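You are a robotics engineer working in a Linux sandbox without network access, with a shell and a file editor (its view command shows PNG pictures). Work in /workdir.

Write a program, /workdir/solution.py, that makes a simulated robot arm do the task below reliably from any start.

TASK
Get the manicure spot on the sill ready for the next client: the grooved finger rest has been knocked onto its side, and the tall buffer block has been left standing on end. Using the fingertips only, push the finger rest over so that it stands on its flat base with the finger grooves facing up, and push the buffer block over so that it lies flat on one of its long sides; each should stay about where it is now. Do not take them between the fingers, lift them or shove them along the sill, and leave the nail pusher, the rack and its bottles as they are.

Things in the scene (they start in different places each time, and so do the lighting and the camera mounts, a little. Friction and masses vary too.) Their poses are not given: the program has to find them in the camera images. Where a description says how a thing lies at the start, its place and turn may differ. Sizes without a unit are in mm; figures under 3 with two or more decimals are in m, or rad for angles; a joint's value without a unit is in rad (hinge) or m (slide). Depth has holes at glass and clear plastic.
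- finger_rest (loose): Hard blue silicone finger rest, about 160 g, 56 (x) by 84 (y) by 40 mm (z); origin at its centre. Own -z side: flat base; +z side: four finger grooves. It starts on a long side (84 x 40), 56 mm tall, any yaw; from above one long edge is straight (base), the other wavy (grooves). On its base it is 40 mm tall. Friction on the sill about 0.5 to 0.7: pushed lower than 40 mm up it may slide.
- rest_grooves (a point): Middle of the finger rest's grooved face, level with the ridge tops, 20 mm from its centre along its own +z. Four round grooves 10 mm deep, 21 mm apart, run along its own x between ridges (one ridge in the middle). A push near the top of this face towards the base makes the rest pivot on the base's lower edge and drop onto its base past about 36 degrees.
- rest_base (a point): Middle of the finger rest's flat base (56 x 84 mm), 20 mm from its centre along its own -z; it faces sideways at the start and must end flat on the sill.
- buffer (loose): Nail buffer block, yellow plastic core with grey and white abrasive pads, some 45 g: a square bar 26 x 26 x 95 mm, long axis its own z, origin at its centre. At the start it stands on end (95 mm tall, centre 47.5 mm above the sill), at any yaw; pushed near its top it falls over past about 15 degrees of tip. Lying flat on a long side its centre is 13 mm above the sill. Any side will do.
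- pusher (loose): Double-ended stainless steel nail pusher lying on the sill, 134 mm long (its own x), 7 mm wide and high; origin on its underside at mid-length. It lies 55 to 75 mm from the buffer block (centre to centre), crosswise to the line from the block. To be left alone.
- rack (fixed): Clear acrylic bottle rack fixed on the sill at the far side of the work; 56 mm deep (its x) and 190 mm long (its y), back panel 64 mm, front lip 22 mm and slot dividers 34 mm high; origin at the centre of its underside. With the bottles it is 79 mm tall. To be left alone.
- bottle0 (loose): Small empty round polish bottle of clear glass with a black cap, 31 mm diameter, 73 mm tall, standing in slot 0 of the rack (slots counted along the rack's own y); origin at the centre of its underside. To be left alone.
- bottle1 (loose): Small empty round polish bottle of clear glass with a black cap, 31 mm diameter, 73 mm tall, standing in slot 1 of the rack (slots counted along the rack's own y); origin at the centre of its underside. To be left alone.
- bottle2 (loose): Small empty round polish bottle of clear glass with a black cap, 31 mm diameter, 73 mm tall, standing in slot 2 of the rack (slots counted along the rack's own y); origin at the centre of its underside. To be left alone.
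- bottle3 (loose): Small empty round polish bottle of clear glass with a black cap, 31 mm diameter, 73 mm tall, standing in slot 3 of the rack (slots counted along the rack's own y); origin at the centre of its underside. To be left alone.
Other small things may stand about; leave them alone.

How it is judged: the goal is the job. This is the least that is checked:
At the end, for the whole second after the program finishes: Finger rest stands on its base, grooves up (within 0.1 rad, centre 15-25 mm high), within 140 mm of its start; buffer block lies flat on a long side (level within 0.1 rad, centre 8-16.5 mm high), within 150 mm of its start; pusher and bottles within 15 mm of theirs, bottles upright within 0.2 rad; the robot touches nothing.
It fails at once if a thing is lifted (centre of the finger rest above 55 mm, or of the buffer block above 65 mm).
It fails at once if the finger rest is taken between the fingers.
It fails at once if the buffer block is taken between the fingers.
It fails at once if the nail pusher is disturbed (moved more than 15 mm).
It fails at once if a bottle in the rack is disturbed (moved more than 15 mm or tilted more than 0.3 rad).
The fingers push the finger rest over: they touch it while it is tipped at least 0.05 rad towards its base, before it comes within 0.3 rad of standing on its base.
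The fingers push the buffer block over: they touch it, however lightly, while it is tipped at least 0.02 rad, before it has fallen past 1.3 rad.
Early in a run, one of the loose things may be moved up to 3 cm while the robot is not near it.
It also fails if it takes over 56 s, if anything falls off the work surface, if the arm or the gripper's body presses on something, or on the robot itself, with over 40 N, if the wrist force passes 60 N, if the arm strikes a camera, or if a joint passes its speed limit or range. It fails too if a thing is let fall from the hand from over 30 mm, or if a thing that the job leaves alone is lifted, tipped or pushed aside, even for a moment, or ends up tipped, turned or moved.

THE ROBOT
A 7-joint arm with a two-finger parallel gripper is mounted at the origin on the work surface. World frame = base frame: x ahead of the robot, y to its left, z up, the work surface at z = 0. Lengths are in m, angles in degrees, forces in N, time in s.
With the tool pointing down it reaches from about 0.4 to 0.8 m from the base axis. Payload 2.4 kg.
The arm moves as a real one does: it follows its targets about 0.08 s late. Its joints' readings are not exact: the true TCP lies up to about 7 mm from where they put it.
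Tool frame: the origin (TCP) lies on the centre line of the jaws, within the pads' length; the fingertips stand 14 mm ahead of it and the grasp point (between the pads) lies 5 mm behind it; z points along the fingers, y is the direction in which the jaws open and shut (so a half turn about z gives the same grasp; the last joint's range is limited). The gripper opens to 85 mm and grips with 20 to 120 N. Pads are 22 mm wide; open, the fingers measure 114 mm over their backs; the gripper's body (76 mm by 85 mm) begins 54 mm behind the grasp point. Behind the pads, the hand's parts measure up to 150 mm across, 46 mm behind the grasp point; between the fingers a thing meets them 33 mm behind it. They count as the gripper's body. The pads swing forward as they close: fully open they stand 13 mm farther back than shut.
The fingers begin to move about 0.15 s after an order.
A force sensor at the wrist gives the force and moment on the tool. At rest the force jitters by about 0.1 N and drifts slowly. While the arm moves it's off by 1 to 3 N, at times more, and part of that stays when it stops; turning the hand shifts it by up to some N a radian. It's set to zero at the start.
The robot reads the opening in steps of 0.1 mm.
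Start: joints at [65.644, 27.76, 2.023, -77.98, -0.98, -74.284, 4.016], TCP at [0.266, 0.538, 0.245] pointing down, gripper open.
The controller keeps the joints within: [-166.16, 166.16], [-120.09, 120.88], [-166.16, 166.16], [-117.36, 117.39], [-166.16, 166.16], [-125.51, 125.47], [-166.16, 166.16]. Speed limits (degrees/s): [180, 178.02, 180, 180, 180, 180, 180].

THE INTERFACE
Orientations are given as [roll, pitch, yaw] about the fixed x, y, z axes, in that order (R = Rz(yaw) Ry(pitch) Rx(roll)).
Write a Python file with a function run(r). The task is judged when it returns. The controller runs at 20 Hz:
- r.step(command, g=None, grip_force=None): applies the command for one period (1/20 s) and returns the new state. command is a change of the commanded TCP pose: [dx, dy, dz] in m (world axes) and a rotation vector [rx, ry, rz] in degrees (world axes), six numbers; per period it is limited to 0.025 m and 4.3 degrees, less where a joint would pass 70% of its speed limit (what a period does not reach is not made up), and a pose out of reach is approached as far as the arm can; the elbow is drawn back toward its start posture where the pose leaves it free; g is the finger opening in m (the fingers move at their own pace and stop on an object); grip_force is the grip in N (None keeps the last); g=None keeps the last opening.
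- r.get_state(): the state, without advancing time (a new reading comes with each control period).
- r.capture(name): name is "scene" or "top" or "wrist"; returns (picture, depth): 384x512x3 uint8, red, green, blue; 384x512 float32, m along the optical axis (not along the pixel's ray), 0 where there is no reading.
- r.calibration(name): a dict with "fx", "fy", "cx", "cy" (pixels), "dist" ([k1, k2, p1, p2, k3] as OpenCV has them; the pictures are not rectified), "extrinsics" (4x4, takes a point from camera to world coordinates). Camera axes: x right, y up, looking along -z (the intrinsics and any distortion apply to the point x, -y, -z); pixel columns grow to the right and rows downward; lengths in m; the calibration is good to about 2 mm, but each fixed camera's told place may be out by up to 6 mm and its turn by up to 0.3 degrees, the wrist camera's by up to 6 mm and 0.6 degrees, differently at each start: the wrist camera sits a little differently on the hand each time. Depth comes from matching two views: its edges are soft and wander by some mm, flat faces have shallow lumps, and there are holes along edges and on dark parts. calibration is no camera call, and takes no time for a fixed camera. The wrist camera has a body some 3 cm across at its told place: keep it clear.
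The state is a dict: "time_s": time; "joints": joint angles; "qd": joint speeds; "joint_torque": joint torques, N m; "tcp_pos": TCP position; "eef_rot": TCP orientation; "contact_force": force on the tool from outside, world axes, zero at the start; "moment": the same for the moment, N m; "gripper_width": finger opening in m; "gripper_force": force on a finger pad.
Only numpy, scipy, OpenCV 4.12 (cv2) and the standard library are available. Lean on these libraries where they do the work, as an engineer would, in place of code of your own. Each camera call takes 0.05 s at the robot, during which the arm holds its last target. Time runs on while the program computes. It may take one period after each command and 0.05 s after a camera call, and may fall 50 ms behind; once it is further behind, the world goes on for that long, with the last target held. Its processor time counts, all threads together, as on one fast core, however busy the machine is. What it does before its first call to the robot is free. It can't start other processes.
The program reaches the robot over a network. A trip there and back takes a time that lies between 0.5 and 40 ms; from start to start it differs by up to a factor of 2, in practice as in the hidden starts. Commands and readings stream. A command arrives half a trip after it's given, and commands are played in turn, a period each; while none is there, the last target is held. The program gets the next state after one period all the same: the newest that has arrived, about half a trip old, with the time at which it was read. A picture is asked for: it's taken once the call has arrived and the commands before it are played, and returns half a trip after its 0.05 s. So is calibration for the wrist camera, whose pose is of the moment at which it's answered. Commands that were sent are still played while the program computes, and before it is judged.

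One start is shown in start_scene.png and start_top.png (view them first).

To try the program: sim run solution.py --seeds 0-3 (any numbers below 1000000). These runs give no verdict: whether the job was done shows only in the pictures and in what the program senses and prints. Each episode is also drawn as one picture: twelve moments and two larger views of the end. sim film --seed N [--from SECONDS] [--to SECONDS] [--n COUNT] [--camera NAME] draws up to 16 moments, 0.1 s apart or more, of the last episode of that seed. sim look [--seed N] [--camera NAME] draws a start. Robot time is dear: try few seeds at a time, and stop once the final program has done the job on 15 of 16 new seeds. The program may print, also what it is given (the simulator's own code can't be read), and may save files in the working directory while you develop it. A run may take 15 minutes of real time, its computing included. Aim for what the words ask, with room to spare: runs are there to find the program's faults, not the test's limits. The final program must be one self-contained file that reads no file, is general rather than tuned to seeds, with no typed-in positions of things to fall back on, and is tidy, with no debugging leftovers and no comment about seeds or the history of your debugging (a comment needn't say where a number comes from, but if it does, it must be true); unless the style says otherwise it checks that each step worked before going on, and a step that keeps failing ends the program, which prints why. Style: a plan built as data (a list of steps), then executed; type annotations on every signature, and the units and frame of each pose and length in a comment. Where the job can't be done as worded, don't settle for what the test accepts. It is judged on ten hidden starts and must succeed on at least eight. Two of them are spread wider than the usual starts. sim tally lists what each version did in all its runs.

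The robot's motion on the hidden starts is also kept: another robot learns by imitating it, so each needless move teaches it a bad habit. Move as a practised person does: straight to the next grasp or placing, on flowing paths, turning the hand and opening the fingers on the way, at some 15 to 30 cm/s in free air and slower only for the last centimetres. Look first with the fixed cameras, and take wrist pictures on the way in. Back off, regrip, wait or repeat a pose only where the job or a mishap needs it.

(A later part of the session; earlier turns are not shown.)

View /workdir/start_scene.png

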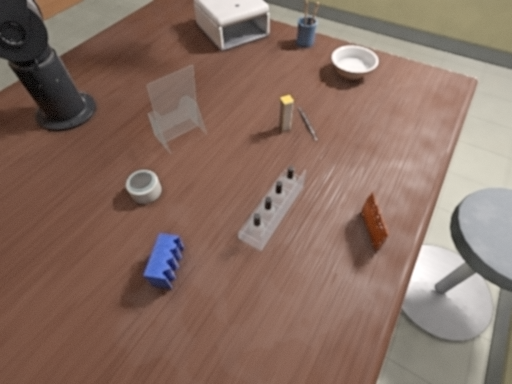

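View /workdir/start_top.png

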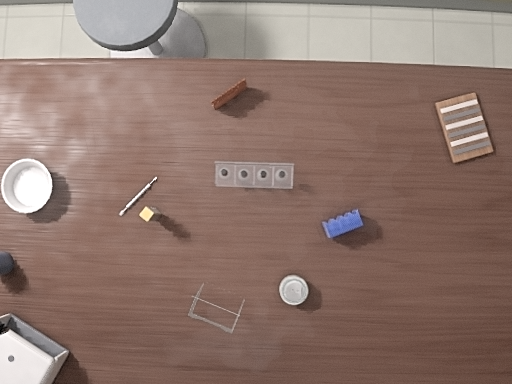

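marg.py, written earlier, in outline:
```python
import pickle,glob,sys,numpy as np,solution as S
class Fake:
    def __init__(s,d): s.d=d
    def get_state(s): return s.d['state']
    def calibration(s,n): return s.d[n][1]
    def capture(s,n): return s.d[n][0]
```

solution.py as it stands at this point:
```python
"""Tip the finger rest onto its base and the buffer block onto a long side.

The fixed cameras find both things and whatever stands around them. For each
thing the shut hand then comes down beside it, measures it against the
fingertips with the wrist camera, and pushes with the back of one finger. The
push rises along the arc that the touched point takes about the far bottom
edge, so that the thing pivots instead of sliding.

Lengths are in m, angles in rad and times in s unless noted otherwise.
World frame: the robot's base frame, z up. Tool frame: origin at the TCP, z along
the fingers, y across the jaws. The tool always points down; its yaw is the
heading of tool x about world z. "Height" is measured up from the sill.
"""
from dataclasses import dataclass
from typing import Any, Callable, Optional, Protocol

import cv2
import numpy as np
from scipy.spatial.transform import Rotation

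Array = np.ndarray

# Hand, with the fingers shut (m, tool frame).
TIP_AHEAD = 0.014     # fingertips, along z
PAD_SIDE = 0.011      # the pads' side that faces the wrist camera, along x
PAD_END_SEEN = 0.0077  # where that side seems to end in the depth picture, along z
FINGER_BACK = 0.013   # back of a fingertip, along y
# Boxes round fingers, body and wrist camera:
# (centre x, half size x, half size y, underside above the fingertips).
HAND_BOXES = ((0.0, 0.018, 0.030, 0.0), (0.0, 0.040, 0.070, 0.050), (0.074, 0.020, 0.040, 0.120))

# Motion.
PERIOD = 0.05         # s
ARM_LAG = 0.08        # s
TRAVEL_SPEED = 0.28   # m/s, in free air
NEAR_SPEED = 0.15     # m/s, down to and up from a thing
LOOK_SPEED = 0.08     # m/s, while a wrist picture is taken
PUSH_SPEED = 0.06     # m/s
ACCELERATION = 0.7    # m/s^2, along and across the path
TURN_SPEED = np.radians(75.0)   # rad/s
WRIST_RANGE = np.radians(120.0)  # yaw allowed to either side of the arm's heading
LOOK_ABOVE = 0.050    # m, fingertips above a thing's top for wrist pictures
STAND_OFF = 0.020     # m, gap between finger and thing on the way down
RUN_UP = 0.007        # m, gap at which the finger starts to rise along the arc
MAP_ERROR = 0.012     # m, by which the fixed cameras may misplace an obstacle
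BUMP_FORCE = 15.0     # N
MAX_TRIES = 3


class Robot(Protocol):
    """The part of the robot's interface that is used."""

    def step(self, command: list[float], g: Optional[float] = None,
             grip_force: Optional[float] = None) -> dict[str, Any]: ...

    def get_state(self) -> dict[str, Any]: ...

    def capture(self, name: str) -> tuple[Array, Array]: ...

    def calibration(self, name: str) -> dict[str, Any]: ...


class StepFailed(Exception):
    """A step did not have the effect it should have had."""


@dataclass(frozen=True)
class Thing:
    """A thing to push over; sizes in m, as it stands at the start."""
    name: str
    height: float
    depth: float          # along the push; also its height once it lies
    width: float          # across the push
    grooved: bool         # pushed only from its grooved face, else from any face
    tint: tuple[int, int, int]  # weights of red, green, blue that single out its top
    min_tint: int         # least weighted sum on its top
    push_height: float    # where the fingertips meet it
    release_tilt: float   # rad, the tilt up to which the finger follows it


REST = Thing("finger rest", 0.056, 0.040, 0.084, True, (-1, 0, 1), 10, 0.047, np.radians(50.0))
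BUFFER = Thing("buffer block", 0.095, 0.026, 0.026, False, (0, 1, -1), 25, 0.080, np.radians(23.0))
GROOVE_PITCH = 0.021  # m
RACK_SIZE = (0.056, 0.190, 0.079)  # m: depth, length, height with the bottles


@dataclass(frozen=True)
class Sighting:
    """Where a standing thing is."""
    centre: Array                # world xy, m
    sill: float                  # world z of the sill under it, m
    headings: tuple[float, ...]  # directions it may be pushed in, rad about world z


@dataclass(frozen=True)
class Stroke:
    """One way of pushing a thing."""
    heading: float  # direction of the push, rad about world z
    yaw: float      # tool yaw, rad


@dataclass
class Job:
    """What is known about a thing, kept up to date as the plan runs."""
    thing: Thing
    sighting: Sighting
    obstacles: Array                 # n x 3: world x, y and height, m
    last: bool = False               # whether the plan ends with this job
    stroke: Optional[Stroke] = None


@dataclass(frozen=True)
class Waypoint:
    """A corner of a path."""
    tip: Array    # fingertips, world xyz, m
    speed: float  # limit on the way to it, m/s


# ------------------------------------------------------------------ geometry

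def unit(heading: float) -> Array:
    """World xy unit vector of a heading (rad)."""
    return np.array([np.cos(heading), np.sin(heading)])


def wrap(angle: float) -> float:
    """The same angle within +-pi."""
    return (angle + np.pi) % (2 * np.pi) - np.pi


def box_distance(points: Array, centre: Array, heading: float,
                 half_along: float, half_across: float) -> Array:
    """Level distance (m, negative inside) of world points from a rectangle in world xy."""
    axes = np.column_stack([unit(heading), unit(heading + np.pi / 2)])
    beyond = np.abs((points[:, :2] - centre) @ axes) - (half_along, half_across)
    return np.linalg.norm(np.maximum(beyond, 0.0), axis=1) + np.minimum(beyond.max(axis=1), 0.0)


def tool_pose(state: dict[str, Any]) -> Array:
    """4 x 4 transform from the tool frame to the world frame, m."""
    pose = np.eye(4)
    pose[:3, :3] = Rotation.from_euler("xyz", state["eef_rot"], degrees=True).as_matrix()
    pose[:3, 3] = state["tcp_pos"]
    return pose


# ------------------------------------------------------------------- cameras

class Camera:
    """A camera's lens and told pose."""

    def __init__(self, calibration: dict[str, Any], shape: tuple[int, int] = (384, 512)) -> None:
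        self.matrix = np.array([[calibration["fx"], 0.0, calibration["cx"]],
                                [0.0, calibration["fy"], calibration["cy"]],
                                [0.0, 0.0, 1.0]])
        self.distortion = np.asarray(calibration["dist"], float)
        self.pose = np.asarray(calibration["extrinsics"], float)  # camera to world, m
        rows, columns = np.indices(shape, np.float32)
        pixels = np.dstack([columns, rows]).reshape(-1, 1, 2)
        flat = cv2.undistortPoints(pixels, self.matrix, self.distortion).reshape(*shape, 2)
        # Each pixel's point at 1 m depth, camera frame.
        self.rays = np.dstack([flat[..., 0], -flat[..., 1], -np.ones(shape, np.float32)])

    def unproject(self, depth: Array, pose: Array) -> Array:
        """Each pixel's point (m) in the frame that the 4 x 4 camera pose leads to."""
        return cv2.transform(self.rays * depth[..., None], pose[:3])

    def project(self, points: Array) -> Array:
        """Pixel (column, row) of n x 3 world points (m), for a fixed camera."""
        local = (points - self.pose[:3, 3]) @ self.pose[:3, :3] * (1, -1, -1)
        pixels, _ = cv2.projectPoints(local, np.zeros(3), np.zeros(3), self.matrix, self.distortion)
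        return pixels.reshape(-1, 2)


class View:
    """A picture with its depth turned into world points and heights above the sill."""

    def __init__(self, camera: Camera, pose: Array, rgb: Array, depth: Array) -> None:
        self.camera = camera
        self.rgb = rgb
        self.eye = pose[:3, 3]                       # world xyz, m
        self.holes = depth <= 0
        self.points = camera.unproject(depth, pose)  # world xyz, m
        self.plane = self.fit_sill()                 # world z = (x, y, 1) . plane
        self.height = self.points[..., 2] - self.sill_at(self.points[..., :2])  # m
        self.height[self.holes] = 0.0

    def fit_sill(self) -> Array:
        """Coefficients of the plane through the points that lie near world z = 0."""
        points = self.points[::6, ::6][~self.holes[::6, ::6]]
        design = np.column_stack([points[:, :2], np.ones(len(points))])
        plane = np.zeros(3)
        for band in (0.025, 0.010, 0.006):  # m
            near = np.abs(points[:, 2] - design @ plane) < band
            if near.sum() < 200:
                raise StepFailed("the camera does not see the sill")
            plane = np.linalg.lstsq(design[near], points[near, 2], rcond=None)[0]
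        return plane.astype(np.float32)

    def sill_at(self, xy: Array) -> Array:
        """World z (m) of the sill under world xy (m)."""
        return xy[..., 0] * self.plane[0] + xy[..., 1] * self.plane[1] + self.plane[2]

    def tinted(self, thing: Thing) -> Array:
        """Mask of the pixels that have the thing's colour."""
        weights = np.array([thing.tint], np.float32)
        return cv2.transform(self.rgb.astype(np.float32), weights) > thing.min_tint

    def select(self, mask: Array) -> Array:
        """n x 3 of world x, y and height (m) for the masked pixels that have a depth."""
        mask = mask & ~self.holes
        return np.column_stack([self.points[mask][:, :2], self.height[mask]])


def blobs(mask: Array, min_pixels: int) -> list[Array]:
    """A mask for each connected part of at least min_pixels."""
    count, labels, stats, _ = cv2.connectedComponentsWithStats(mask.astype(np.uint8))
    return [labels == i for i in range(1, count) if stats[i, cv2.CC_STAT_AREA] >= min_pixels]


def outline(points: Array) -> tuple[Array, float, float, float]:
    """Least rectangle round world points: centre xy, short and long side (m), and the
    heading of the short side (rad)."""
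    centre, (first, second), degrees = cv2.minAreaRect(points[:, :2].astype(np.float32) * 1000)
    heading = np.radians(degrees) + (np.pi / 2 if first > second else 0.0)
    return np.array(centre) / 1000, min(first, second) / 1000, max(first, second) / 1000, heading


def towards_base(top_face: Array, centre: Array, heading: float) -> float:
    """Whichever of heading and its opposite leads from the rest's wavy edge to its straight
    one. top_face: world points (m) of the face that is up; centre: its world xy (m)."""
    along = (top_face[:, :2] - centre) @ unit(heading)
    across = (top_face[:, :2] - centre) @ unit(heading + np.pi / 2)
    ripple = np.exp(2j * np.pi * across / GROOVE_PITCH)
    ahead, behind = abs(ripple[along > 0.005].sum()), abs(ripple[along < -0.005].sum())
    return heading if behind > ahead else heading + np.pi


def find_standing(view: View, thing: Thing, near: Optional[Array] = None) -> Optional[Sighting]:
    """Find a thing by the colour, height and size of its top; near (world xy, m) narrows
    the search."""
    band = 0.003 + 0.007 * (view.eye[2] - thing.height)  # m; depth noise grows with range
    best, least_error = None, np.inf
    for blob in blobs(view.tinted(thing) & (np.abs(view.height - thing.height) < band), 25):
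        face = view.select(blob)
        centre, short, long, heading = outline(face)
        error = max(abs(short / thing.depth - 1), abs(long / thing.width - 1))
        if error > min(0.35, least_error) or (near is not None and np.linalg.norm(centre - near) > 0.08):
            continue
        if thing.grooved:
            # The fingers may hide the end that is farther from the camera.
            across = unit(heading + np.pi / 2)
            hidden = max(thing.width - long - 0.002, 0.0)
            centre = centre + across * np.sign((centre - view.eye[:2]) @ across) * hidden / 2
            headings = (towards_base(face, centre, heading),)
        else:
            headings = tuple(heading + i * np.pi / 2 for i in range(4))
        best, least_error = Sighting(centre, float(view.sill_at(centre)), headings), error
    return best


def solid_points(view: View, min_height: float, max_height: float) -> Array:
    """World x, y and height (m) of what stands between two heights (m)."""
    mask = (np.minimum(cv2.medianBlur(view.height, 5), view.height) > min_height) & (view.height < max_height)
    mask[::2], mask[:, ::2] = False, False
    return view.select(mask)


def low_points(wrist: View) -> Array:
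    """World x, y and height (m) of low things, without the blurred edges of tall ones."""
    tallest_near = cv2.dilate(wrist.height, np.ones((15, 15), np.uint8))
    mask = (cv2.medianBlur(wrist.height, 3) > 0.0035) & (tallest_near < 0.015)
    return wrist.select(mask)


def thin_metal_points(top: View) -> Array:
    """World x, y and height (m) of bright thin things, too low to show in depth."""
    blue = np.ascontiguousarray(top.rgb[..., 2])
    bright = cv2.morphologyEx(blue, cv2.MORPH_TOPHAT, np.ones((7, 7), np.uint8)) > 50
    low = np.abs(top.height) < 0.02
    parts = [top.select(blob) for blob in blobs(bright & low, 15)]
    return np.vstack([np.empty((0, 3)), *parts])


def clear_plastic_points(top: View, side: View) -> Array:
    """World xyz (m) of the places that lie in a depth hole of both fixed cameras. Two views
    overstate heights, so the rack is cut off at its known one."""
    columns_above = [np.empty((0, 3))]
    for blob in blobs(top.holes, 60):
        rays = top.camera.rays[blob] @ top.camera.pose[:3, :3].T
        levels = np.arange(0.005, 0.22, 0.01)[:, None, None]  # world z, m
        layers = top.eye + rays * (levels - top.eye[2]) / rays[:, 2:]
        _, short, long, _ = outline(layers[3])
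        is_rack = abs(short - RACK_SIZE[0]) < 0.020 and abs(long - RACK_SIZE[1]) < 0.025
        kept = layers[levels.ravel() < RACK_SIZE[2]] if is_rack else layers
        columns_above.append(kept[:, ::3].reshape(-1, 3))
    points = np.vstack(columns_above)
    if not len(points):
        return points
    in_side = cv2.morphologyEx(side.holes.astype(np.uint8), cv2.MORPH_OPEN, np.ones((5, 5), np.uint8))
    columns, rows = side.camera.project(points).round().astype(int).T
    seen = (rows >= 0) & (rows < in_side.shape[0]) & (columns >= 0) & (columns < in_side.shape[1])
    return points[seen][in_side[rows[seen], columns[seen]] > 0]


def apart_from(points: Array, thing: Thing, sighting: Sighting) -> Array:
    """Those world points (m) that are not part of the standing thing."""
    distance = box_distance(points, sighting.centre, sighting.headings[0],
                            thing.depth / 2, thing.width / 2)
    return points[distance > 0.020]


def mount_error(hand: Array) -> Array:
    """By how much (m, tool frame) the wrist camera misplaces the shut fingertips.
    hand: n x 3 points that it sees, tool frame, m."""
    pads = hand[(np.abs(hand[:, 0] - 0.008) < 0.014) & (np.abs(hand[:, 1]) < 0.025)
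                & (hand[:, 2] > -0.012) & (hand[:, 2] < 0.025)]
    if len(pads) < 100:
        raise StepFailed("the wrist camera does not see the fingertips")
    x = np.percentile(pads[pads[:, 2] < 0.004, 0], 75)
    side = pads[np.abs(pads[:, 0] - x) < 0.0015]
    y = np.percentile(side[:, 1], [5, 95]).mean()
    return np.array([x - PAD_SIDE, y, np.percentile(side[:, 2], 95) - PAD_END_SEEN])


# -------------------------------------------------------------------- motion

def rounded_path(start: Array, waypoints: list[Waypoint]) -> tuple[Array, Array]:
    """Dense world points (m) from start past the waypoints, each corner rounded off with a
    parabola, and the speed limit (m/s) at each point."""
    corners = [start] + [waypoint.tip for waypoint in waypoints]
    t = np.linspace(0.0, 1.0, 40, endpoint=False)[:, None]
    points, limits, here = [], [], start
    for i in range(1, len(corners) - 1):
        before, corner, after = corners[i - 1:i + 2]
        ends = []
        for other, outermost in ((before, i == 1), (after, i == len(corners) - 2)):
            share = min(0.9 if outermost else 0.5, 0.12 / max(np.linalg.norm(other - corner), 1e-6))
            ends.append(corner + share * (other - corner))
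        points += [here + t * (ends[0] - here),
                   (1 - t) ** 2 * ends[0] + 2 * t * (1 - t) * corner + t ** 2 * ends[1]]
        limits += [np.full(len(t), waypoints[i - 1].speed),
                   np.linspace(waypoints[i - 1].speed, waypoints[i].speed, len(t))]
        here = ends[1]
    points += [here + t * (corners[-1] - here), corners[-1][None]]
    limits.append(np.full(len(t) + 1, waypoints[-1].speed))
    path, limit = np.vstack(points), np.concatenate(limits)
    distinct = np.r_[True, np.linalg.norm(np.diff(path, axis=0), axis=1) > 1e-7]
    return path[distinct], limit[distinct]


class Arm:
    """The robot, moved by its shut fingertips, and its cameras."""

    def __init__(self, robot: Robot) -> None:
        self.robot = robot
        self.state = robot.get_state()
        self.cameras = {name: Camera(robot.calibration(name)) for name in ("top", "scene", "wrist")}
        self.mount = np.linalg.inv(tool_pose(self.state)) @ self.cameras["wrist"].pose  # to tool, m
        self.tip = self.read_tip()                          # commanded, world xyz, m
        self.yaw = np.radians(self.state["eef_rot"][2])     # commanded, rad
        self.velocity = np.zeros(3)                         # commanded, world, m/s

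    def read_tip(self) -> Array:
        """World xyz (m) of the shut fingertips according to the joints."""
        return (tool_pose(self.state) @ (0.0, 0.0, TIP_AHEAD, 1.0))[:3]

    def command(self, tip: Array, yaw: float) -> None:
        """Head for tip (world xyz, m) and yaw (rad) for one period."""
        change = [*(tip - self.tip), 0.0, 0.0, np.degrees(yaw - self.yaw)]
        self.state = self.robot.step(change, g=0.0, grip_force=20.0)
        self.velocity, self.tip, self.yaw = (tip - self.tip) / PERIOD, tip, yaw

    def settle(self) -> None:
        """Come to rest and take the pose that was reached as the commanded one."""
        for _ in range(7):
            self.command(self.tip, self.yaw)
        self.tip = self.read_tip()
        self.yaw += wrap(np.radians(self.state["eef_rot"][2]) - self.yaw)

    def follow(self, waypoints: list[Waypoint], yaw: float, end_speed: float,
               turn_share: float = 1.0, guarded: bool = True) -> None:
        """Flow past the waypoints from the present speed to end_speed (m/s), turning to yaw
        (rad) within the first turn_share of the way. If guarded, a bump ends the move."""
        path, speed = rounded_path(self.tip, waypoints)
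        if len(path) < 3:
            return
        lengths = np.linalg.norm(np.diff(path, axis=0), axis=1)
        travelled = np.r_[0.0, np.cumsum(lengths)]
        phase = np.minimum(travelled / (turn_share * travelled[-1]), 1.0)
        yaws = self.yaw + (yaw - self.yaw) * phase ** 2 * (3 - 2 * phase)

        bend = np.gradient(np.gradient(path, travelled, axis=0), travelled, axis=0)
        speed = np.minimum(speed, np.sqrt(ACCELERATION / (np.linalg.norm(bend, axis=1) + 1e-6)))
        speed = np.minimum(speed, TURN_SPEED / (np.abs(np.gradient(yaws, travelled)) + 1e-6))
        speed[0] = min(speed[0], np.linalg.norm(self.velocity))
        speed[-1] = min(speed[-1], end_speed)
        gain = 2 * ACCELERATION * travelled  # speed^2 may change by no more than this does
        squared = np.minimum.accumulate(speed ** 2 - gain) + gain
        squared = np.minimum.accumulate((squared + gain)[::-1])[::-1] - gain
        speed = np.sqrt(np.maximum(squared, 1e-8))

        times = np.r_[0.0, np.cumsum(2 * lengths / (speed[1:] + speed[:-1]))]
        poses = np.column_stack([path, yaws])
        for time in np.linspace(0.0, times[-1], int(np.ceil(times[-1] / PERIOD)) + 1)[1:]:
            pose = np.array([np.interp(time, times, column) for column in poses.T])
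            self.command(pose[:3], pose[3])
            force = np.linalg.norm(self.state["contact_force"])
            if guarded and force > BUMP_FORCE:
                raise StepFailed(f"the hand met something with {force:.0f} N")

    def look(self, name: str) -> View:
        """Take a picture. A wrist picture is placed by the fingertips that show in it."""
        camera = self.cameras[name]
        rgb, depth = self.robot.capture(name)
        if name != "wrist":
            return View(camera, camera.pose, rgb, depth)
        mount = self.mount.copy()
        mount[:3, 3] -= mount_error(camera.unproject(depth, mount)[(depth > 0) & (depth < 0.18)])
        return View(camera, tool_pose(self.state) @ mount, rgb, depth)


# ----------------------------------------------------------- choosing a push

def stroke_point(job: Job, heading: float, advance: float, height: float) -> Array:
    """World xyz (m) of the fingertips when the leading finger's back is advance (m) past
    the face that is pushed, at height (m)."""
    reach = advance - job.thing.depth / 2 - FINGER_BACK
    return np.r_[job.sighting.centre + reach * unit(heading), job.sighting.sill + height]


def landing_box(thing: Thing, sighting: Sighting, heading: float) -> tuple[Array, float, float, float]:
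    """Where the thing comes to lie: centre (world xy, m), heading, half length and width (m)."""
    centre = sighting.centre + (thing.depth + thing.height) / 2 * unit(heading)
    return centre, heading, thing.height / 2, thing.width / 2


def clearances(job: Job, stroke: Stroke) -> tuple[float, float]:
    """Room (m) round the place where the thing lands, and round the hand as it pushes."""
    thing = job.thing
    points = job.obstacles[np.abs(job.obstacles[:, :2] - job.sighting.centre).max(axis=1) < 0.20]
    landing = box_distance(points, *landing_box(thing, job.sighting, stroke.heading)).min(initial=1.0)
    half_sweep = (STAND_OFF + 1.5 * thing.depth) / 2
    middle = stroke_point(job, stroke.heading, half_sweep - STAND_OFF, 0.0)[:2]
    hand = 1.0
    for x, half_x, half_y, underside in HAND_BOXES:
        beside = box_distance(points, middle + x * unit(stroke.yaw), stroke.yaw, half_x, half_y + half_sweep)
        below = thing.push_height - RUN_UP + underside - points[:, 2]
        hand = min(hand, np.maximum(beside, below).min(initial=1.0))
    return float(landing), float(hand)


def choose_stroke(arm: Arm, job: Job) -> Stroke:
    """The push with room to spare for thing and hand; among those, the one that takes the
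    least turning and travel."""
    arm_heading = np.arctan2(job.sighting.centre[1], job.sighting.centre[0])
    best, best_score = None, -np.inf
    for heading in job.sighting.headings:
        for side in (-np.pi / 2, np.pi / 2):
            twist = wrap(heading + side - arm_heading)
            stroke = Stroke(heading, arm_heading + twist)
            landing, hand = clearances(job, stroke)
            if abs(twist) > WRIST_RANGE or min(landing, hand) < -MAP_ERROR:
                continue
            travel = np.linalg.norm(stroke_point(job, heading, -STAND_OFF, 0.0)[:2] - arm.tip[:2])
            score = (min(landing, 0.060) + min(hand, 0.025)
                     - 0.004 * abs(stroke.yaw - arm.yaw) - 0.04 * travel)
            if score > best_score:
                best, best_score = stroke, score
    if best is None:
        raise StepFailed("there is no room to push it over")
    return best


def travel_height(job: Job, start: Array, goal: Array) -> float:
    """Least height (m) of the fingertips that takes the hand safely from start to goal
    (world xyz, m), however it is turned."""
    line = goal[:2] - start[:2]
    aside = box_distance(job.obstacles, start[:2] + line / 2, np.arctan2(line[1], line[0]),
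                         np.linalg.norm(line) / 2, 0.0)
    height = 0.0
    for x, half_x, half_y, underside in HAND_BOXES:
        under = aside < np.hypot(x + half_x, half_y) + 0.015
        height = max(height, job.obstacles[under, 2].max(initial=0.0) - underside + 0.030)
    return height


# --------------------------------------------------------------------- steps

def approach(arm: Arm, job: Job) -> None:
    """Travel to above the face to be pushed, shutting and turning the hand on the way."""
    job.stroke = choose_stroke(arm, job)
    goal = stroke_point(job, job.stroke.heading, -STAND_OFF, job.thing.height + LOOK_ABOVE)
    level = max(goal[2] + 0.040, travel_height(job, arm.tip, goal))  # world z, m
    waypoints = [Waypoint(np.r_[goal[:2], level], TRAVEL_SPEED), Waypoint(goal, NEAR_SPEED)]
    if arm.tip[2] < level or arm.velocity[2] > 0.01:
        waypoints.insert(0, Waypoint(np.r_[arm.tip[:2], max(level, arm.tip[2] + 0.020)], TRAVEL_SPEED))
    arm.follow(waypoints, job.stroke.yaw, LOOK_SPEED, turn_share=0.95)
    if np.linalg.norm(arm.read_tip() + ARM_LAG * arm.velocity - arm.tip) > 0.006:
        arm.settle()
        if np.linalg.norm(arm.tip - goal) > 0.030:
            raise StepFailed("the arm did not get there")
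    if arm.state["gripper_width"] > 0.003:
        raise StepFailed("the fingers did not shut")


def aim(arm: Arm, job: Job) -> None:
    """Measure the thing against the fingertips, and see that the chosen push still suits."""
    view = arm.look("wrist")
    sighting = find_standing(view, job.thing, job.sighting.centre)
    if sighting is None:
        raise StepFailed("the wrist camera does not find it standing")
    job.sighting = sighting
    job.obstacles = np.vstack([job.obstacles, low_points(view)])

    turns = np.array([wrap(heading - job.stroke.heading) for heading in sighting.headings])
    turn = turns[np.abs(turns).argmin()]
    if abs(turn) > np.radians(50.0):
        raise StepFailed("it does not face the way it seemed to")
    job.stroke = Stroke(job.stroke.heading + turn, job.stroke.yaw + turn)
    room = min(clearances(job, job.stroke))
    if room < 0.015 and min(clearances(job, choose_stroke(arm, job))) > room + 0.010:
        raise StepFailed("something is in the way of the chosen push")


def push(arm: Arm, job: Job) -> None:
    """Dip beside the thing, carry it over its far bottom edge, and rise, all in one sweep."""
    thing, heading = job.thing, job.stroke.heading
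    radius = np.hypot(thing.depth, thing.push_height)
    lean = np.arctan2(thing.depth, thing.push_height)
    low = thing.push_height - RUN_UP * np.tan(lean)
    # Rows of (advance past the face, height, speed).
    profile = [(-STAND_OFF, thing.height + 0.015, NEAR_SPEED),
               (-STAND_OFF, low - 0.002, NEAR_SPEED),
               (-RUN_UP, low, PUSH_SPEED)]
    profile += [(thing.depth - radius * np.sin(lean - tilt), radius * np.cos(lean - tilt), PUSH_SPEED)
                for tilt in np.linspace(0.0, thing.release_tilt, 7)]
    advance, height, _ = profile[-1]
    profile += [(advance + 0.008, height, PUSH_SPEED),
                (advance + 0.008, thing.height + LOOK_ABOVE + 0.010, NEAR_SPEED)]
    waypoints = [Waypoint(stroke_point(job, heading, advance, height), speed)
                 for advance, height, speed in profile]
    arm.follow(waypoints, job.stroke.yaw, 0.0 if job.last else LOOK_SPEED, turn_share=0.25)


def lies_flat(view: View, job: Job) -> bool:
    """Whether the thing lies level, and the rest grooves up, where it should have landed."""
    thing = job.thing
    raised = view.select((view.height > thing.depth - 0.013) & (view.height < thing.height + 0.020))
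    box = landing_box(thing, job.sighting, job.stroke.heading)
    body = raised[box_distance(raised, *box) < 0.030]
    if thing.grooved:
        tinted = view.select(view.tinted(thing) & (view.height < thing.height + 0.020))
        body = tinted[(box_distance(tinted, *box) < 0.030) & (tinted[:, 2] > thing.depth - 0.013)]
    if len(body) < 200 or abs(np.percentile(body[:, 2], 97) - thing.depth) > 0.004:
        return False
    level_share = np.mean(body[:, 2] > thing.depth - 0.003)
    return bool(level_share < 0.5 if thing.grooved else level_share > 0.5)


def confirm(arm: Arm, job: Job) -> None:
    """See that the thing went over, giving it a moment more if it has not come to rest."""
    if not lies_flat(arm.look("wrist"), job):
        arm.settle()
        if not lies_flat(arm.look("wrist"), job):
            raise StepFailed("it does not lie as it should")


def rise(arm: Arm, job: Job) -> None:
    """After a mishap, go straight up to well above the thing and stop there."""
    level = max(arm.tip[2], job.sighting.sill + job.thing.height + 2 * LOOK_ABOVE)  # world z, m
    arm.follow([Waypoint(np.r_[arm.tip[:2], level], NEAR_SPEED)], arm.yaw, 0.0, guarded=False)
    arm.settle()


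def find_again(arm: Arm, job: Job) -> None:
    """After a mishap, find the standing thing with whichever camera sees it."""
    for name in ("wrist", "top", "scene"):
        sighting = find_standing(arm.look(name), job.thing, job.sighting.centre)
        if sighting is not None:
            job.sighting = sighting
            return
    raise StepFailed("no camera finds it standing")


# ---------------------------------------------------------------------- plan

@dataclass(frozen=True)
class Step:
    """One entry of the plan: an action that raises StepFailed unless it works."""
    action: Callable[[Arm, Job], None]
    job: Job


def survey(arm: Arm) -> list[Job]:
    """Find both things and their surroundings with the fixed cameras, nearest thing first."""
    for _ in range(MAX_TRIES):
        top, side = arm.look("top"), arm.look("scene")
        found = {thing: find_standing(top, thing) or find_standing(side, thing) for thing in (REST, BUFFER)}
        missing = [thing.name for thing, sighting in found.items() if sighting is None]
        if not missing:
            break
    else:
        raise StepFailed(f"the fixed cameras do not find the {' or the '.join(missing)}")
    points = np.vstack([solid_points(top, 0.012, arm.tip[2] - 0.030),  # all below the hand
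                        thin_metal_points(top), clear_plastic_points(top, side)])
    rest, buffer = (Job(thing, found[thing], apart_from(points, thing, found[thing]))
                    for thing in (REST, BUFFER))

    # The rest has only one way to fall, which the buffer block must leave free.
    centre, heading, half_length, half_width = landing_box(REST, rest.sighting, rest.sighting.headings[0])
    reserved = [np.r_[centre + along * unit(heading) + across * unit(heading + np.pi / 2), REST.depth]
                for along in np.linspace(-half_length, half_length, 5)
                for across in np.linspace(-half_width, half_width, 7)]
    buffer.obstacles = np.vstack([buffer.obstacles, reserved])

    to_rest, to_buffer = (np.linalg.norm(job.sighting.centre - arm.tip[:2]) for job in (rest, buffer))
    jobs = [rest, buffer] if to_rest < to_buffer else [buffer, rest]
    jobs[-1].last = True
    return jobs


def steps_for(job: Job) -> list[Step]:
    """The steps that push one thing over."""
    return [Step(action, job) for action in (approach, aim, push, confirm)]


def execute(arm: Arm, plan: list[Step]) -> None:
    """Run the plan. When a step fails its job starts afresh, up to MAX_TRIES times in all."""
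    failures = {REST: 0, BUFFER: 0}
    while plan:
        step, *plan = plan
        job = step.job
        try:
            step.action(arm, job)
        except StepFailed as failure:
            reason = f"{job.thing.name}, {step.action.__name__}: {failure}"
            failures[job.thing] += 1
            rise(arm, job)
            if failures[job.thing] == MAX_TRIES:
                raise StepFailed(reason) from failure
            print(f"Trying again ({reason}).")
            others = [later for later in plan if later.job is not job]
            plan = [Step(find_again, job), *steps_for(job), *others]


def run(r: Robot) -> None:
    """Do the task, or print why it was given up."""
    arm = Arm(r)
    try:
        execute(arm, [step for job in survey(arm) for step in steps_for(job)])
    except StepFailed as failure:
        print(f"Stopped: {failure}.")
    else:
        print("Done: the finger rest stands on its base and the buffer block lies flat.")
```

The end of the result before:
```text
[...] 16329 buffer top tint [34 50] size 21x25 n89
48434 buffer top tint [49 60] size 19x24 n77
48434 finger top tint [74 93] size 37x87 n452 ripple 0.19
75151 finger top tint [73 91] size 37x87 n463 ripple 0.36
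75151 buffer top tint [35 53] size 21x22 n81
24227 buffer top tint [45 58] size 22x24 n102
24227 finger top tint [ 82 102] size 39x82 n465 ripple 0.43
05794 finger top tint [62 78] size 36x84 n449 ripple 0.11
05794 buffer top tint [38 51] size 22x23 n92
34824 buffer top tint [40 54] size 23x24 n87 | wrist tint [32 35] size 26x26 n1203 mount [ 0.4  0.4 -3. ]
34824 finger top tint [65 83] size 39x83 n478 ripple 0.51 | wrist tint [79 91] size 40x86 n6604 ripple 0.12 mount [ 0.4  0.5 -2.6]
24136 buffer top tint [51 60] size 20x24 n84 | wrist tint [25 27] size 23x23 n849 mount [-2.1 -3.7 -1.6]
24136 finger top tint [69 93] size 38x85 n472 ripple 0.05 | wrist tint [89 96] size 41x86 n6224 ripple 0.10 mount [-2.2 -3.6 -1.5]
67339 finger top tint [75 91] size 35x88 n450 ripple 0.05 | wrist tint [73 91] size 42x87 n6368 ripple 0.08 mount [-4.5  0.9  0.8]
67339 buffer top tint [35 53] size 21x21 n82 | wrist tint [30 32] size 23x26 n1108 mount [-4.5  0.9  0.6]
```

```bash
cd /workdir; python3 - <<'E'
s=open('solution.py').read()
def rep(a,b):
    global s
    assert s.count(a)==1,a
    s=s.replace(a,b)
a=s.index('def towards_base');b=s.index('def solid_points')
s=s[:a]+'''def groove_fill(top_face: Array, centre: Array, heading: float) -> int:
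    """How many points of the rest's upper face (world, m) lie where its grooves would be if
    heading (rad) led from them to its base. centre: world xy (m) of that face."""
    along = (top_face[:, :2] - centre) @ unit(heading)
    across = (top_face[:, :2] - centre) @ unit(heading + np.pi / 2)
    cut = GROOVE_DEPTH * np.abs(np.sin(np.pi * across / GROOVE_PITCH))
    return int(np.sum(along < cut - REST.depth / 2))


def find_standing(view: View, thing: Thing, near: Optional[Array] = None) -> Optional[Sighting]:
    """Find a thing by the colour, height and size of its top. Near a known place (world xy,
    m) height and size will do, as glare can wash out the colour."""
    distance = view.eye[2] - thing.height
    pixel = distance / view.camera.matrix[0, 0]  # m
    level = np.abs(view.height - thing.height) < 0.003 + 0.007 * distance
    masks = [level & view.tinted(thing)] + ([] if near is None else [level])
    best, least_error = None, 0.35
    for face in (view.select(blob) for mask in masks for blob in blobs(mask, 25)):
        centre, short, long, heading = outline(face)
        error = max(abs((short + pixel) / thing.depth - 1), abs((long + pixel) / thing.width - 1))
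        if error >= least_error or (near is not None and np.linalg.norm(centre - near) > 0.08):
            continue
        if thing.grooved:
            # The fingers may hide the end that is farther from the camera.
            across = unit(heading + np.pi / 2)
            hidden = max(thing.width - long - 2 * pixel, 0.0)
            centre = centre + across * np.sign((centre - view.eye[:2]) @ across) * hidden / 2
            reverse = groove_fill(face, centre, heading + np.pi) < groove_fill(face, centre, heading)
            headings = (heading + np.pi * reverse,)
        else:
            headings = tuple(heading + i * np.pi / 2 for i in range(4))
        best, least_error = Sighting(centre, float(view.sill_at(centre)), headings), error
    return best


'''+s[b:]
rep('GROOVE_PITCH = 0.021  # m\n','GROOVE_PITCH = 0.021  # m\nGROOVE_DEPTH = 0.010  # m\n')
rep('(0, 1, -1), 25','(0, 1, -1), 20')
a=s.index('def lies_flat');b=s.index('def confirm')
s=s[:a]+'''def lies_flat(view: View, job: Job) -> bool:
    """Whether the thing lies level, and the rest grooves up, about where it should land."""
    thing = job.thing
    landing, *_ = landing_box(thing, job.sighting, job.stroke.heading)
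    raised = (view.height > thing.depth - 0.013) & (view.height < thing.height + 0.020)
    raised = cv2.morphologyEx(raised.astype(np.uint8), cv2.MORPH_OPEN, np.ones((5, 5), np.uint8))
    for blob in blobs(raised, 500):
        body = view.select(blob)
        near = np.linalg.norm(np.median(body[:, :2], axis=0) - landing) < 0.050
        if near and abs(np.percentile(body[:, 2], 95) - thing.depth) < 0.004:
            flat_topped = np.mean(body[:, 2] > thing.depth - 0.003) > 0.6
            if flat_topped != thing.grooved:
                return True
    return False


'''+s[b:]
rep('''            rise(arm, job)
            if failures''','''            rise(arm, job)
            plan = [later for later in plan if later.job is not job]
            if step.action in (push, confirm) and lies_flat(arm.look("wrist"), job):
                continue
            if failures''')
rep('''            others = [later for later in plan if later.job is not job]
            plan = [Step(find_again, job), *steps_for(job), *others]''','''            plan = [Step(find_again, job), *steps_for(job), *plan]''')
rep('''When a step fails its job starts afresh, up to MAX_TRIES times in all."""''','''When a step fails and the thing has not gone over, its job starts
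    afresh, up to MAX_TRIES times in all."""''')
open('solution.py','w').write(s)
m=open('marg.py').read()
a=m.index("        al=");b=m.index("    return o")
m=m[:a]+"        o+=' fill %d/%d head %.0f'%(S.groove_fill(f,g.centre,g.headings[0]),S.groove_fill(f,g.centre,g.headings[0]+np.pi),np.degrees(S.wrap(g.headings[0])))\n"+m[b:]
m=m.replace("        print(o)","""            o+=' c %s'%(g.centre*1e3).round(1)
            j.sighting=g;j.stroke=S.Stroke(0,0);res=[]
            for k in (2*i,2*i+1):
                arm.state=W[k][2];d['wrist']=(W[k][1],d['wrist'][1]);v=arm.look('wrist');r=0
                for h in g.headings: j.stroke=S.Stroke(h,0);r+=S.lies_flat(v,j)
                res.append(r)
            o+=' flat %s'%res
        print(o)""")
open('marg.py','w').write(m)
E
python3 marg.py 'data/*.pkl' | grep -E 'finger|wrist'
```

```text
06248 finger top tint [ 88 107] size 41x78 n475 fill 21/86 head 91
80587 finger top tint [72 90] size 37x81 n433 fill 5/85 head -61
80495 finger top tint [73 94] size 39x87 n469 fill 15/65 head 52
87791 finger top tint [72 89] size 39x83 n464 fill 36/65 head -66
38746 finger top tint [64 83] size 40x83 n493 fill 53/60 head -145
16329 finger top tint [66 90] size 38x85 n438 fill 30/53 head 40
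48434 finger top tint [74 93] size 37x87 n452 fill 26/47 head -9
75151 finger top tint [73 91] size 37x87 n463 fill 25/46 head 24
24227 finger top tint [ 82 102] size 39x82 n465 fill 23/85 head 89
05794 finger top tint [62 78] size 36x84 n449 fill 26/43 head 151
34824 buffer top tint [40 54] size 22x25 n91 | wrist tint [32 35] size 26x26 n1259 mount [ 0.4  0.4 -3. ] c [529.5 210.5] flat [0, 1]
34824 finger top tint [65 83] size 39x83 n478 fill 48/56 head -142 | wrist tint [79 91] size 40x86 n6604 fill 470/974 head -143 mount [ 0.4  0.5 -2.6] c [ 516.9 -181. ] flat [0, 1]
24136 buffer top tint [51 60] size 20x24 n84 | wrist tint [24 27] size 24x25 n1087 mount [-2.1 -3.7 -1.6] c [508.6 242.5] flat [0, 1]
24136 finger top tint [69 93] size 38x85 n472 fill 26/69 head -10 | wrist tint [89 96] size 41x86 n6224 fill 579/900 head -8 mount [-2.2 -3.6 -1.5] c [ 566.9 -230.4] flat [0, 1]
67339 finger top tint [75 91] size 35x88 n450 fill 14/44 head 25 | wrist tint [73 91] size 42x87 n6368 fill 574/940 head 24 mount [-4.5  0.9  0.8] c [531.8 200.3] flat [0, 1]
67339 buffer top tint [30 53] size 21x22 n86 | wrist tint [30 32] size 24x26 n1156 mount [-4.5  0.9  0.6] c [ 582.1 -171.1] flat [0, 1]
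```

```bash
cd /workdir; cat > gt.py <<'E'
import sys;sys.argv=['','none']
from marg import *
import cv2
ims=[]
for f in sorted(glob.glob('data/*.pkl')):
    d=pickle.load(open(f,'rb'));arm=S.Arm(Fake(d));t=S.REST;o=''
    for n in('top','scene'):
        v=arm.look(n);g=S.find_standing(v,t)
        if n=='top':h0=g.headings[0]
        h=g.headings[0]+(np.pi if np.cos(g.headings[0]-h0)<0 else 0)
        band=.003+.007*(v.eye[2]-t.height)
        F=v.select(max(S.blobs(v.tinted(t)&(abs(v.height-t.height)<band)&(np.linalg.norm(v.points[...,:2]-g.centre,axis=-1)<.06),25),key=np.sum))
        al=(F[:,:2]-g.centre)@S.unit(h);ac=(F[:,:2]-g.centre)@S.unit(h+np.pi/2)
        w=np.cos(np.pi*np.clip(ac/.084,-.5,.5))**2;r=w*np.exp(2j*np.pi*ac/.021)
        o+=' | %s flip %d hann %.1f/%.1f  real %.1f/%.1f'%(n,h!=g.headings[0],abs(r[al<0].sum()),abs(r[al>0].sum()),r[al<0].sum().real,r[al>0].sum().real)
        z=F[:,2]-np.median(F[:,2]);o+=' moment %.1f/%.1f'%tuple(abs((r*np.clip(abs(al)/.02,0,1))[k].sum()) for k in(al<0,al>0))
        im=np.zeros((220,120,3),np.uint8)
        for a,b in zip(al,ac):cv2.circle(im,(int(60+a*2200),int(110+b*2200)),2,(255,255,255),-1)
        ims.append(im)
    print(f[-9:-4],o)
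cv2.imwrite('m.png',np.vstack([np.hstack(ims[0::2]),np.hstack(ims[1::2])]))
E
python3 gt.py
```

View /workdir/m.png

```text
06248  | top flip 0 hann 13.0/1.3  real 12.8/1.3 moment 11.1/1.3 | scene flip 1 hann 28.1/2.2  real 20.4/1.9 moment 22.9/1.4
80587  | top flip 0 hann 13.7/2.0  real 13.6/-1.9 moment 8.3/0.9 | scene flip 0 hann 8.7/2.7  real 8.7/2.1 moment 5.8/1.9
80495  | top flip 0 hann 13.4/2.5  real 13.2/-0.1 moment 9.5/0.8 | scene flip 1 hann 9.0/1.4  real 0.8/-1.2 moment 9.2/1.1
87791  | top flip 0 hann 11.9/1.8  real 9.8/-0.5 moment 10.5/1.7 | scene flip 0 hann 26.2/3.9  real 24.5/-0.9 moment 17.8/1.5
38746  | top flip 0 hann 12.3/2.0  real 8.6/-1.4 moment 10.5/1.0 | scene flip 0 hann 20.5/2.6  real 13.8/-0.3 moment 15.7/1.6
16329  | top flip 0 hann 14.9/1.0  real 0.2/-0.4 moment 11.1/0.9 | scene flip 1 hann 11.6/1.9  real 5.8/-0.1 moment 11.3/0.7
48434  | top flip 0 hann 11.3/2.1  real 11.2/-1.7 moment 9.8/1.6 | scene flip 0 hann 32.4/4.6  real 32.4/-3.2 moment 21.1/3.1
75151  | top flip 0 hann 10.7/0.9  real 10.6/0.6 moment 9.4/1.5 | scene flip 0 hann 6.0/4.0  real 0.3/-0.4 moment 4.7/1.9
24227  | top flip 0 hann 15.4/1.5  real 14.7/-1.5 moment 9.4/0.9 | scene flip 0 hann 23.9/2.2  real 15.0/1.5 moment 21.7/1.2
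05794  | top flip 0 hann 12.8/1.7  real 7.7/1.1 moment 9.8/0.9 | scene flip 1 hann 15.6/2.7  real 2.6/-0.7 moment 14.3/0.7
34824  | top flip 0 hann 12.9/1.7  real 10.8/-1.7 moment 10.9/1.1 | scene flip 1 hann 19.5/4.2  real 16.3/0.1 moment 17.0/1.3
24136  | top flip 0 hann 14.2/0.9  real 9.9/0.5 moment 11.2/0.7 | scene flip 0 hann 30.5/4.0  real 30.5/-3.9 moment 18.3/3.9
67339  | top flip 0 hann 13.0/2.4  real 12.8/0.4 moment 9.6/0.4 | scene flip 0 hann 8.0/0.8  real -3.0/-0.4 moment 5.4/2.1
```

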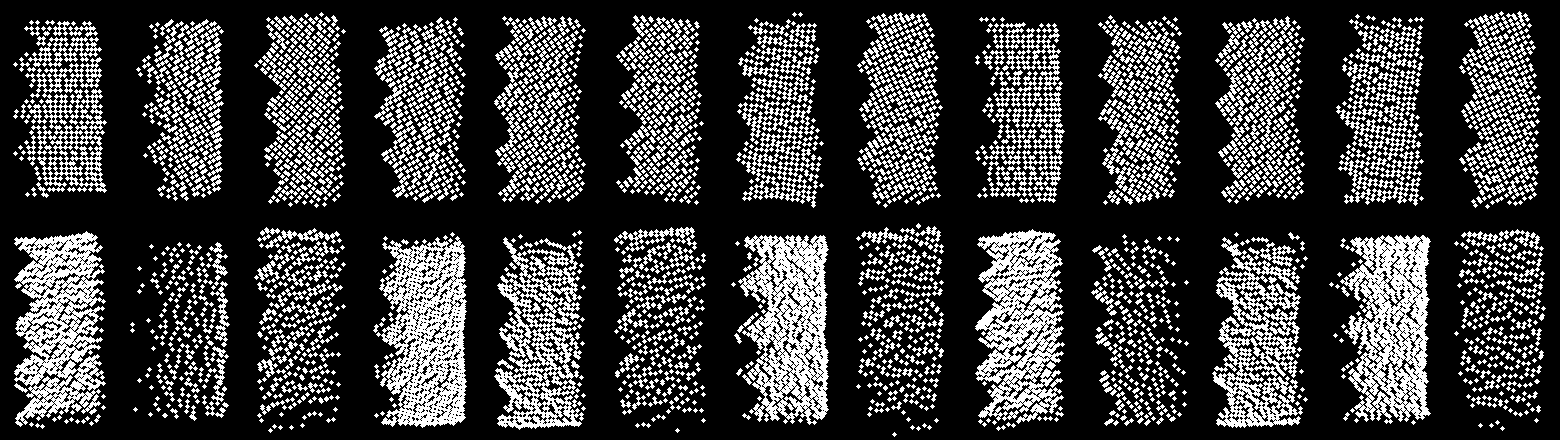

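```bash
cd /workdir; python3 - <<'E'
s=open('solution.py').read()
def rep(a,b):
    global s
    assert s.count(a)==1,a
    s=s.replace(a,b)
a=s.index('def groove_fill');b=s.index('def solid_points')
s=s[:a]+'''def waviness(top_face: Array, centre: Array, heading: float) -> float:
    """How strongly the edge of the rest's upper face (world points, m) that lies towards
    heading (rad) from its centre (world xy, m) ripples at the pitch of the grooves."""
    along = (top_face[:, :2] - centre) @ unit(heading)
    across = (top_face[:, :2] - centre) @ unit(heading + np.pi / 2)
    weight = np.clip(along, 0.0, REST.depth / 2) * np.cos(np.pi * across / REST.width) ** 2
    return abs(np.sum(weight * np.exp(2j * np.pi * across / GROOVE_PITCH)))


def find_standing(view: View, thing: Thing, near: Optional[Array] = None) -> Optional[Sighting]:
    """Find a thing by the colour, height and size of its top. Near a known place (world xy,
    m) height and size will do, as glare can wash out the colour."""
    distance = view.eye[2] - thing.height
    pixel = distance / view.camera.matrix[0, 0]  # m
    level = np.abs(view.height - thing.height) < 0.003 + 0.007 * distance
    masks = [level & view.tinted(thing)] + ([] if near is None else [level])
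    best, least_error = None, 0.35  # share by which the size may be off
    for face in (view.select(blob) for mask in masks for blob in blobs(mask, 25)):
        centre, short, long, heading = outline(face)
        error = max(abs((short + pixel) / thing.depth - 1), abs((long + pixel) / thing.width - 1))
        if error >= least_error or (near is not None and np.linalg.norm(centre - near) > 0.08):
            continue
        if thing.grooved:
            # The fingers may hide the end that is farther from the camera.
            across = unit(heading + np.pi / 2)
            hidden = max(thing.width - long - 2 * pixel, 0.0)
            centre = centre + across * np.sign((centre - view.eye[:2]) @ across) * hidden / 2
            grooves_ahead = waviness(face, centre, heading) > waviness(face, centre, heading + np.pi)
            headings = (heading + np.pi if grooves_ahead else heading,)
        else:
            headings = tuple(heading + i * np.pi / 2 for i in range(4))
        best, least_error = Sighting(centre, float(view.sill_at(centre)), headings), error
        if near is not None and error < 0.12:
            break
    return best


'''+s[b:]
rep('GROOVE_DEPTH = 0.010  # m\n','')
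open('solution.py','w').write(s)
m=open('marg.py').read()
m=m.replace("fill %d/%d","wav %.3f/%.3f").replace('groove_fill','waviness')
open('marg.py','w').write(m)
E
python3 marg.py 'data/r*.pkl' | cut -c1-220; mkdir -p old; mv data/r_* old/
cat solution.py dbg_tail.py > dbg.py; sim run dbg.py --seeds 20-27 | grep -v drawn
```

```text
34824 buffer top tint [40 54] size 22x25 n91 | wrist tint [32 35] size 26x26 n1259 mount [ 0.4  0.4 -3. ] c [529.5 210.5] flat [0, 1]
34824 finger top tint [65 83] size 39x83 n478 wav 0.021/0.218 head -142 | wrist tint [79 91] size 40x86 n6604 wav 0.040/3.553 head -143 mount [ 0.4  0.5 -2.6] c [ 516.9 -181. ] flat [0, 1]
24136 buffer top tint [51 60] size 20x24 n84 | wrist tint [25 27] size 24x25 n1087 mount [-2.1 -3.7 -1.6] c [507.9 242.3] flat [0, 1]
24136 finger top tint [69 93] size 38x85 n472 wav 0.013/0.224 head -10 | wrist tint [89 96] size 41x86 n6224 wav 0.100/3.661 head -8 mount [-2.2 -3.6 -1.5] c [ 566.9 -230.4] flat [0, 1]
67339 finger top tint [75 91] size 35x88 n450 wav 0.009/0.192 head 25 | wrist tint [73 91] size 42x87 n6368 wav 0.034/3.575 head 24 mount [-4.5  0.9  0.8] c [531.8 200.3] flat [0, 1]
67339 buffer top tint [30 53] size 21x22 n86 | wrist tint [30 32] size 24x26 n1156 mount [-4.5  0.9  0.6] c [ 582.3 -171.4] flat [0, 1]
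seed 20: ran (10.36 s, 0.14 s of it while the program computed)
  peaks (forces smoothed over 0.04 s; joint_speed as a share of its limit): {'wrist_N': 1.07, 'joint_speed': 0.23}
  printed:
    aim buffer block t=2.35 at [0.555 0.155] shift [-1. 12.] turn 2.1 sill -0.0012 room [0.067 0.062]
       ok True slide -3 side -14 size 55 104 skew 0.8 top 0.0269 share 0.86 n 3616
    aim finger rest t=6.50 at [ 0.551 -0.224] shift [  2. -13.] turn -0.6 sill -0.0008 room [0.103 0.055]
       ok True slide 2 side 2 size 59 92 skew -0.8 top 0.0403 share 0.38 n 8242
    Done: the finger rest stands on its base and the buffer block lies flat.
    data/r_1799216182568419124.pkl
seed 21: ran (10.82 s, 0.05 s of it while the program computed)
  peaks (forces smoothed over 0.04 s; joint_speed as a share of its limit): {'wrist_N': 1.12, 'joint_speed': 0.45}
  printed:
    aim finger rest t=2.31 at [0.61  0.232] shift [-5. -2.] turn -1.6 sill -0.0011 room [0.145 0.141]
       ok True slide -0 side -2 size 59 92 skew -0.0 top 0.0403 share 0.37 n 9087
    aim buffer block t=7.16 at [ 0.553 -0.204] shift [-2. -4.] turn -5.3 sill -0.0000 room [0.049 0.062]
       ok True slide 2 side 13 size 58 98 skew -2.3 top 0.0269 share 0.86 n 3359
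    Done: the finger rest stands on its base and the buffer block lies flat.
    data/r_1799216183099719868.pkl
seed 22: ran (9.87 s, 0.1 s of it while the program computed)
  peaks (forces smoothed over 0.04 s; joint_speed as a share of its limit): {'wrist_N': 1.31, 'joint_speed': 0.17}
  printed:
    aim buffer block t=2.21 at [0.531 0.179] shift [0. 7.] turn -0.4 sill -0.0013 room [0.069 0.063]
       ok True slide -1 side -5 size 31 100 skew -2.1 top 0.0270 share 0.86 n 3495
    aim finger rest t=5.96 at [ 0.579 -0.145] shift [22. -4.] turn 1.9 sill -0.0019 room [0.074 0.072]
       ok True slide -0 side -2 size 59 92 skew 0.4 top 0.0403 share 0.38 n 8528
    Done: the finger rest stands on its base and the buffer block lies flat.
    data/r_1799216183743849767.pkl
seed 23: ran (10.63 s, 0.23 s of it while the program computed)
  peaks (forces smoothed over 0.04 s; joint_speed as a share of its limit): {'wrist_N': 1.69, 'joint_speed': 0.49}
  printed:
    aim finger rest t=2.58 at [0.603 0.206] shift [ 10. -13.] turn 3.2 sill -0.0003 room [0.126 0.083]
       ok True slide -0 side -2 size 58 92 skew -0.1 top 0.0403 share 0.37 n 9329
    aim buffer block t=6.98 at [ 0.565 -0.162] shift [2. 7.] turn 3.6 sill -0.0007 room [0.05 0.05]
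       ok True slide -1 side -2 size 30 100 skew -0.9 top 0.0270 share 0.86 n 3457
    Done: the finger rest stands on its base and the buffer block lies flat.
    data/r_1799216182545785361.pkl
seed 24: ran (10.31 s)
  peaks (forces smoothed over 0.04 s; joint_speed as a share of its limit): {'wrist_N': 1.1, 'joint_speed': 0.53}
  printed:
    aim buffer block t=2.01 at [0.504 0.226] shift [ 3. -2.] turn -8.0 sill -0.0018 room [0.075 0.062]
       ok True slide -9 side -1 size 46 117 skew 13.8 top 0.0270 share 0.86 n 3578
    aim finger rest t=6.41 at [ 0.574 -0.21 ] shift [ -2. -29.] turn -0.7 sill -0.0017 room [0.13  0.078]
       ok True slide 2 side 3 size 60 90 skew -0.3 top 0.0403 share 0.37 n 7515
    Done: the finger rest stands on its base and the buffer block lies flat.
    data/r_1799216196504298069.pkl
seed 25: ran (10.67 s)
  peaks (forces smoothed over 0.04 s; joint_speed as a share of its limit): {'wrist_N': 1.26, 'joint_speed': 0.16}
  printed:
    aim finger rest t=2.66 at [0.536 0.166] shift [4. 6.] turn 0.4 sill -0.0002 room [0.101 0.083]
       ok True slide 2 side 0 size 60 88 skew 0.3 top 0.0403 share 0.38 n 8174
    aim buffer block t=7.07 at [ 0.542 -0.262] shift [6. 7.] turn 2.9 sill -0.0017 room [0.062 0.062]
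       ok True slide -1 side -1 size 30 99 skew 0.3 top 0.0270 share 0.86 n 3388
    Done: the finger rest stands on its base and the buffer block lies flat.
    data/r_1799216197620864292.pkl
seed 26: ran (10.47 s, 0.16 s of it while the program computed)
  peaks (forces smoothed over 0.04 s; joint_speed as a share of its limit): {'wrist_N': 1.07, 'joint_speed': 0.23}
  printed:
    aim finger rest t=2.37 at [0.508 0.202] shift [2. 6.] turn 3.3 sill -0.0012 room [1. 1.]
       ok True slide 0 side -2 size 59 91 skew -0.0 top 0.0402 share 0.37 n 9077
    aim buffer block t=6.82 at [ 0.547 -0.168] shift [8. 3.] turn -5.8 sill -0.0008 room [0.06  0.062]
       ok True slide 2 side 6 size 31 99 skew 1.9 top 0.0270 share 0.86 n 3338
    Done: the finger rest stands on its base and the buffer block lies flat.
    data/r_1799216199522636444.pkl
seed 27: ran (10.56 s)
  peaks (forces smoothed over 0.04 s; joint_speed as a share of its limit): {'wrist_N': 1.08, 'joint_speed': 0.29}
  printed:
    aim buffer block t=2.51 at [0.564 0.145] shift [-3. 10.] turn -7.2 sill -0.0016 room [0.079 0.062]
       ok True slide 1 side 15 size 54 100 skew 0.8 top 0.0271 share 0.86 n 3406
    aim finger rest t=6.66 at [ 0.556 -0.182] shift [  8. -17.] turn -1.8 sill -0.0009 room [0.086 0.077]
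       ok True slide 2 side 1 size 59 88 skew 0.8 top 0.0403 share 0.38 n 7665
    Done: the finger rest stands on its base and the buffer block lies flat.
    data/r_1799216197726970150.pkl
8 run
```

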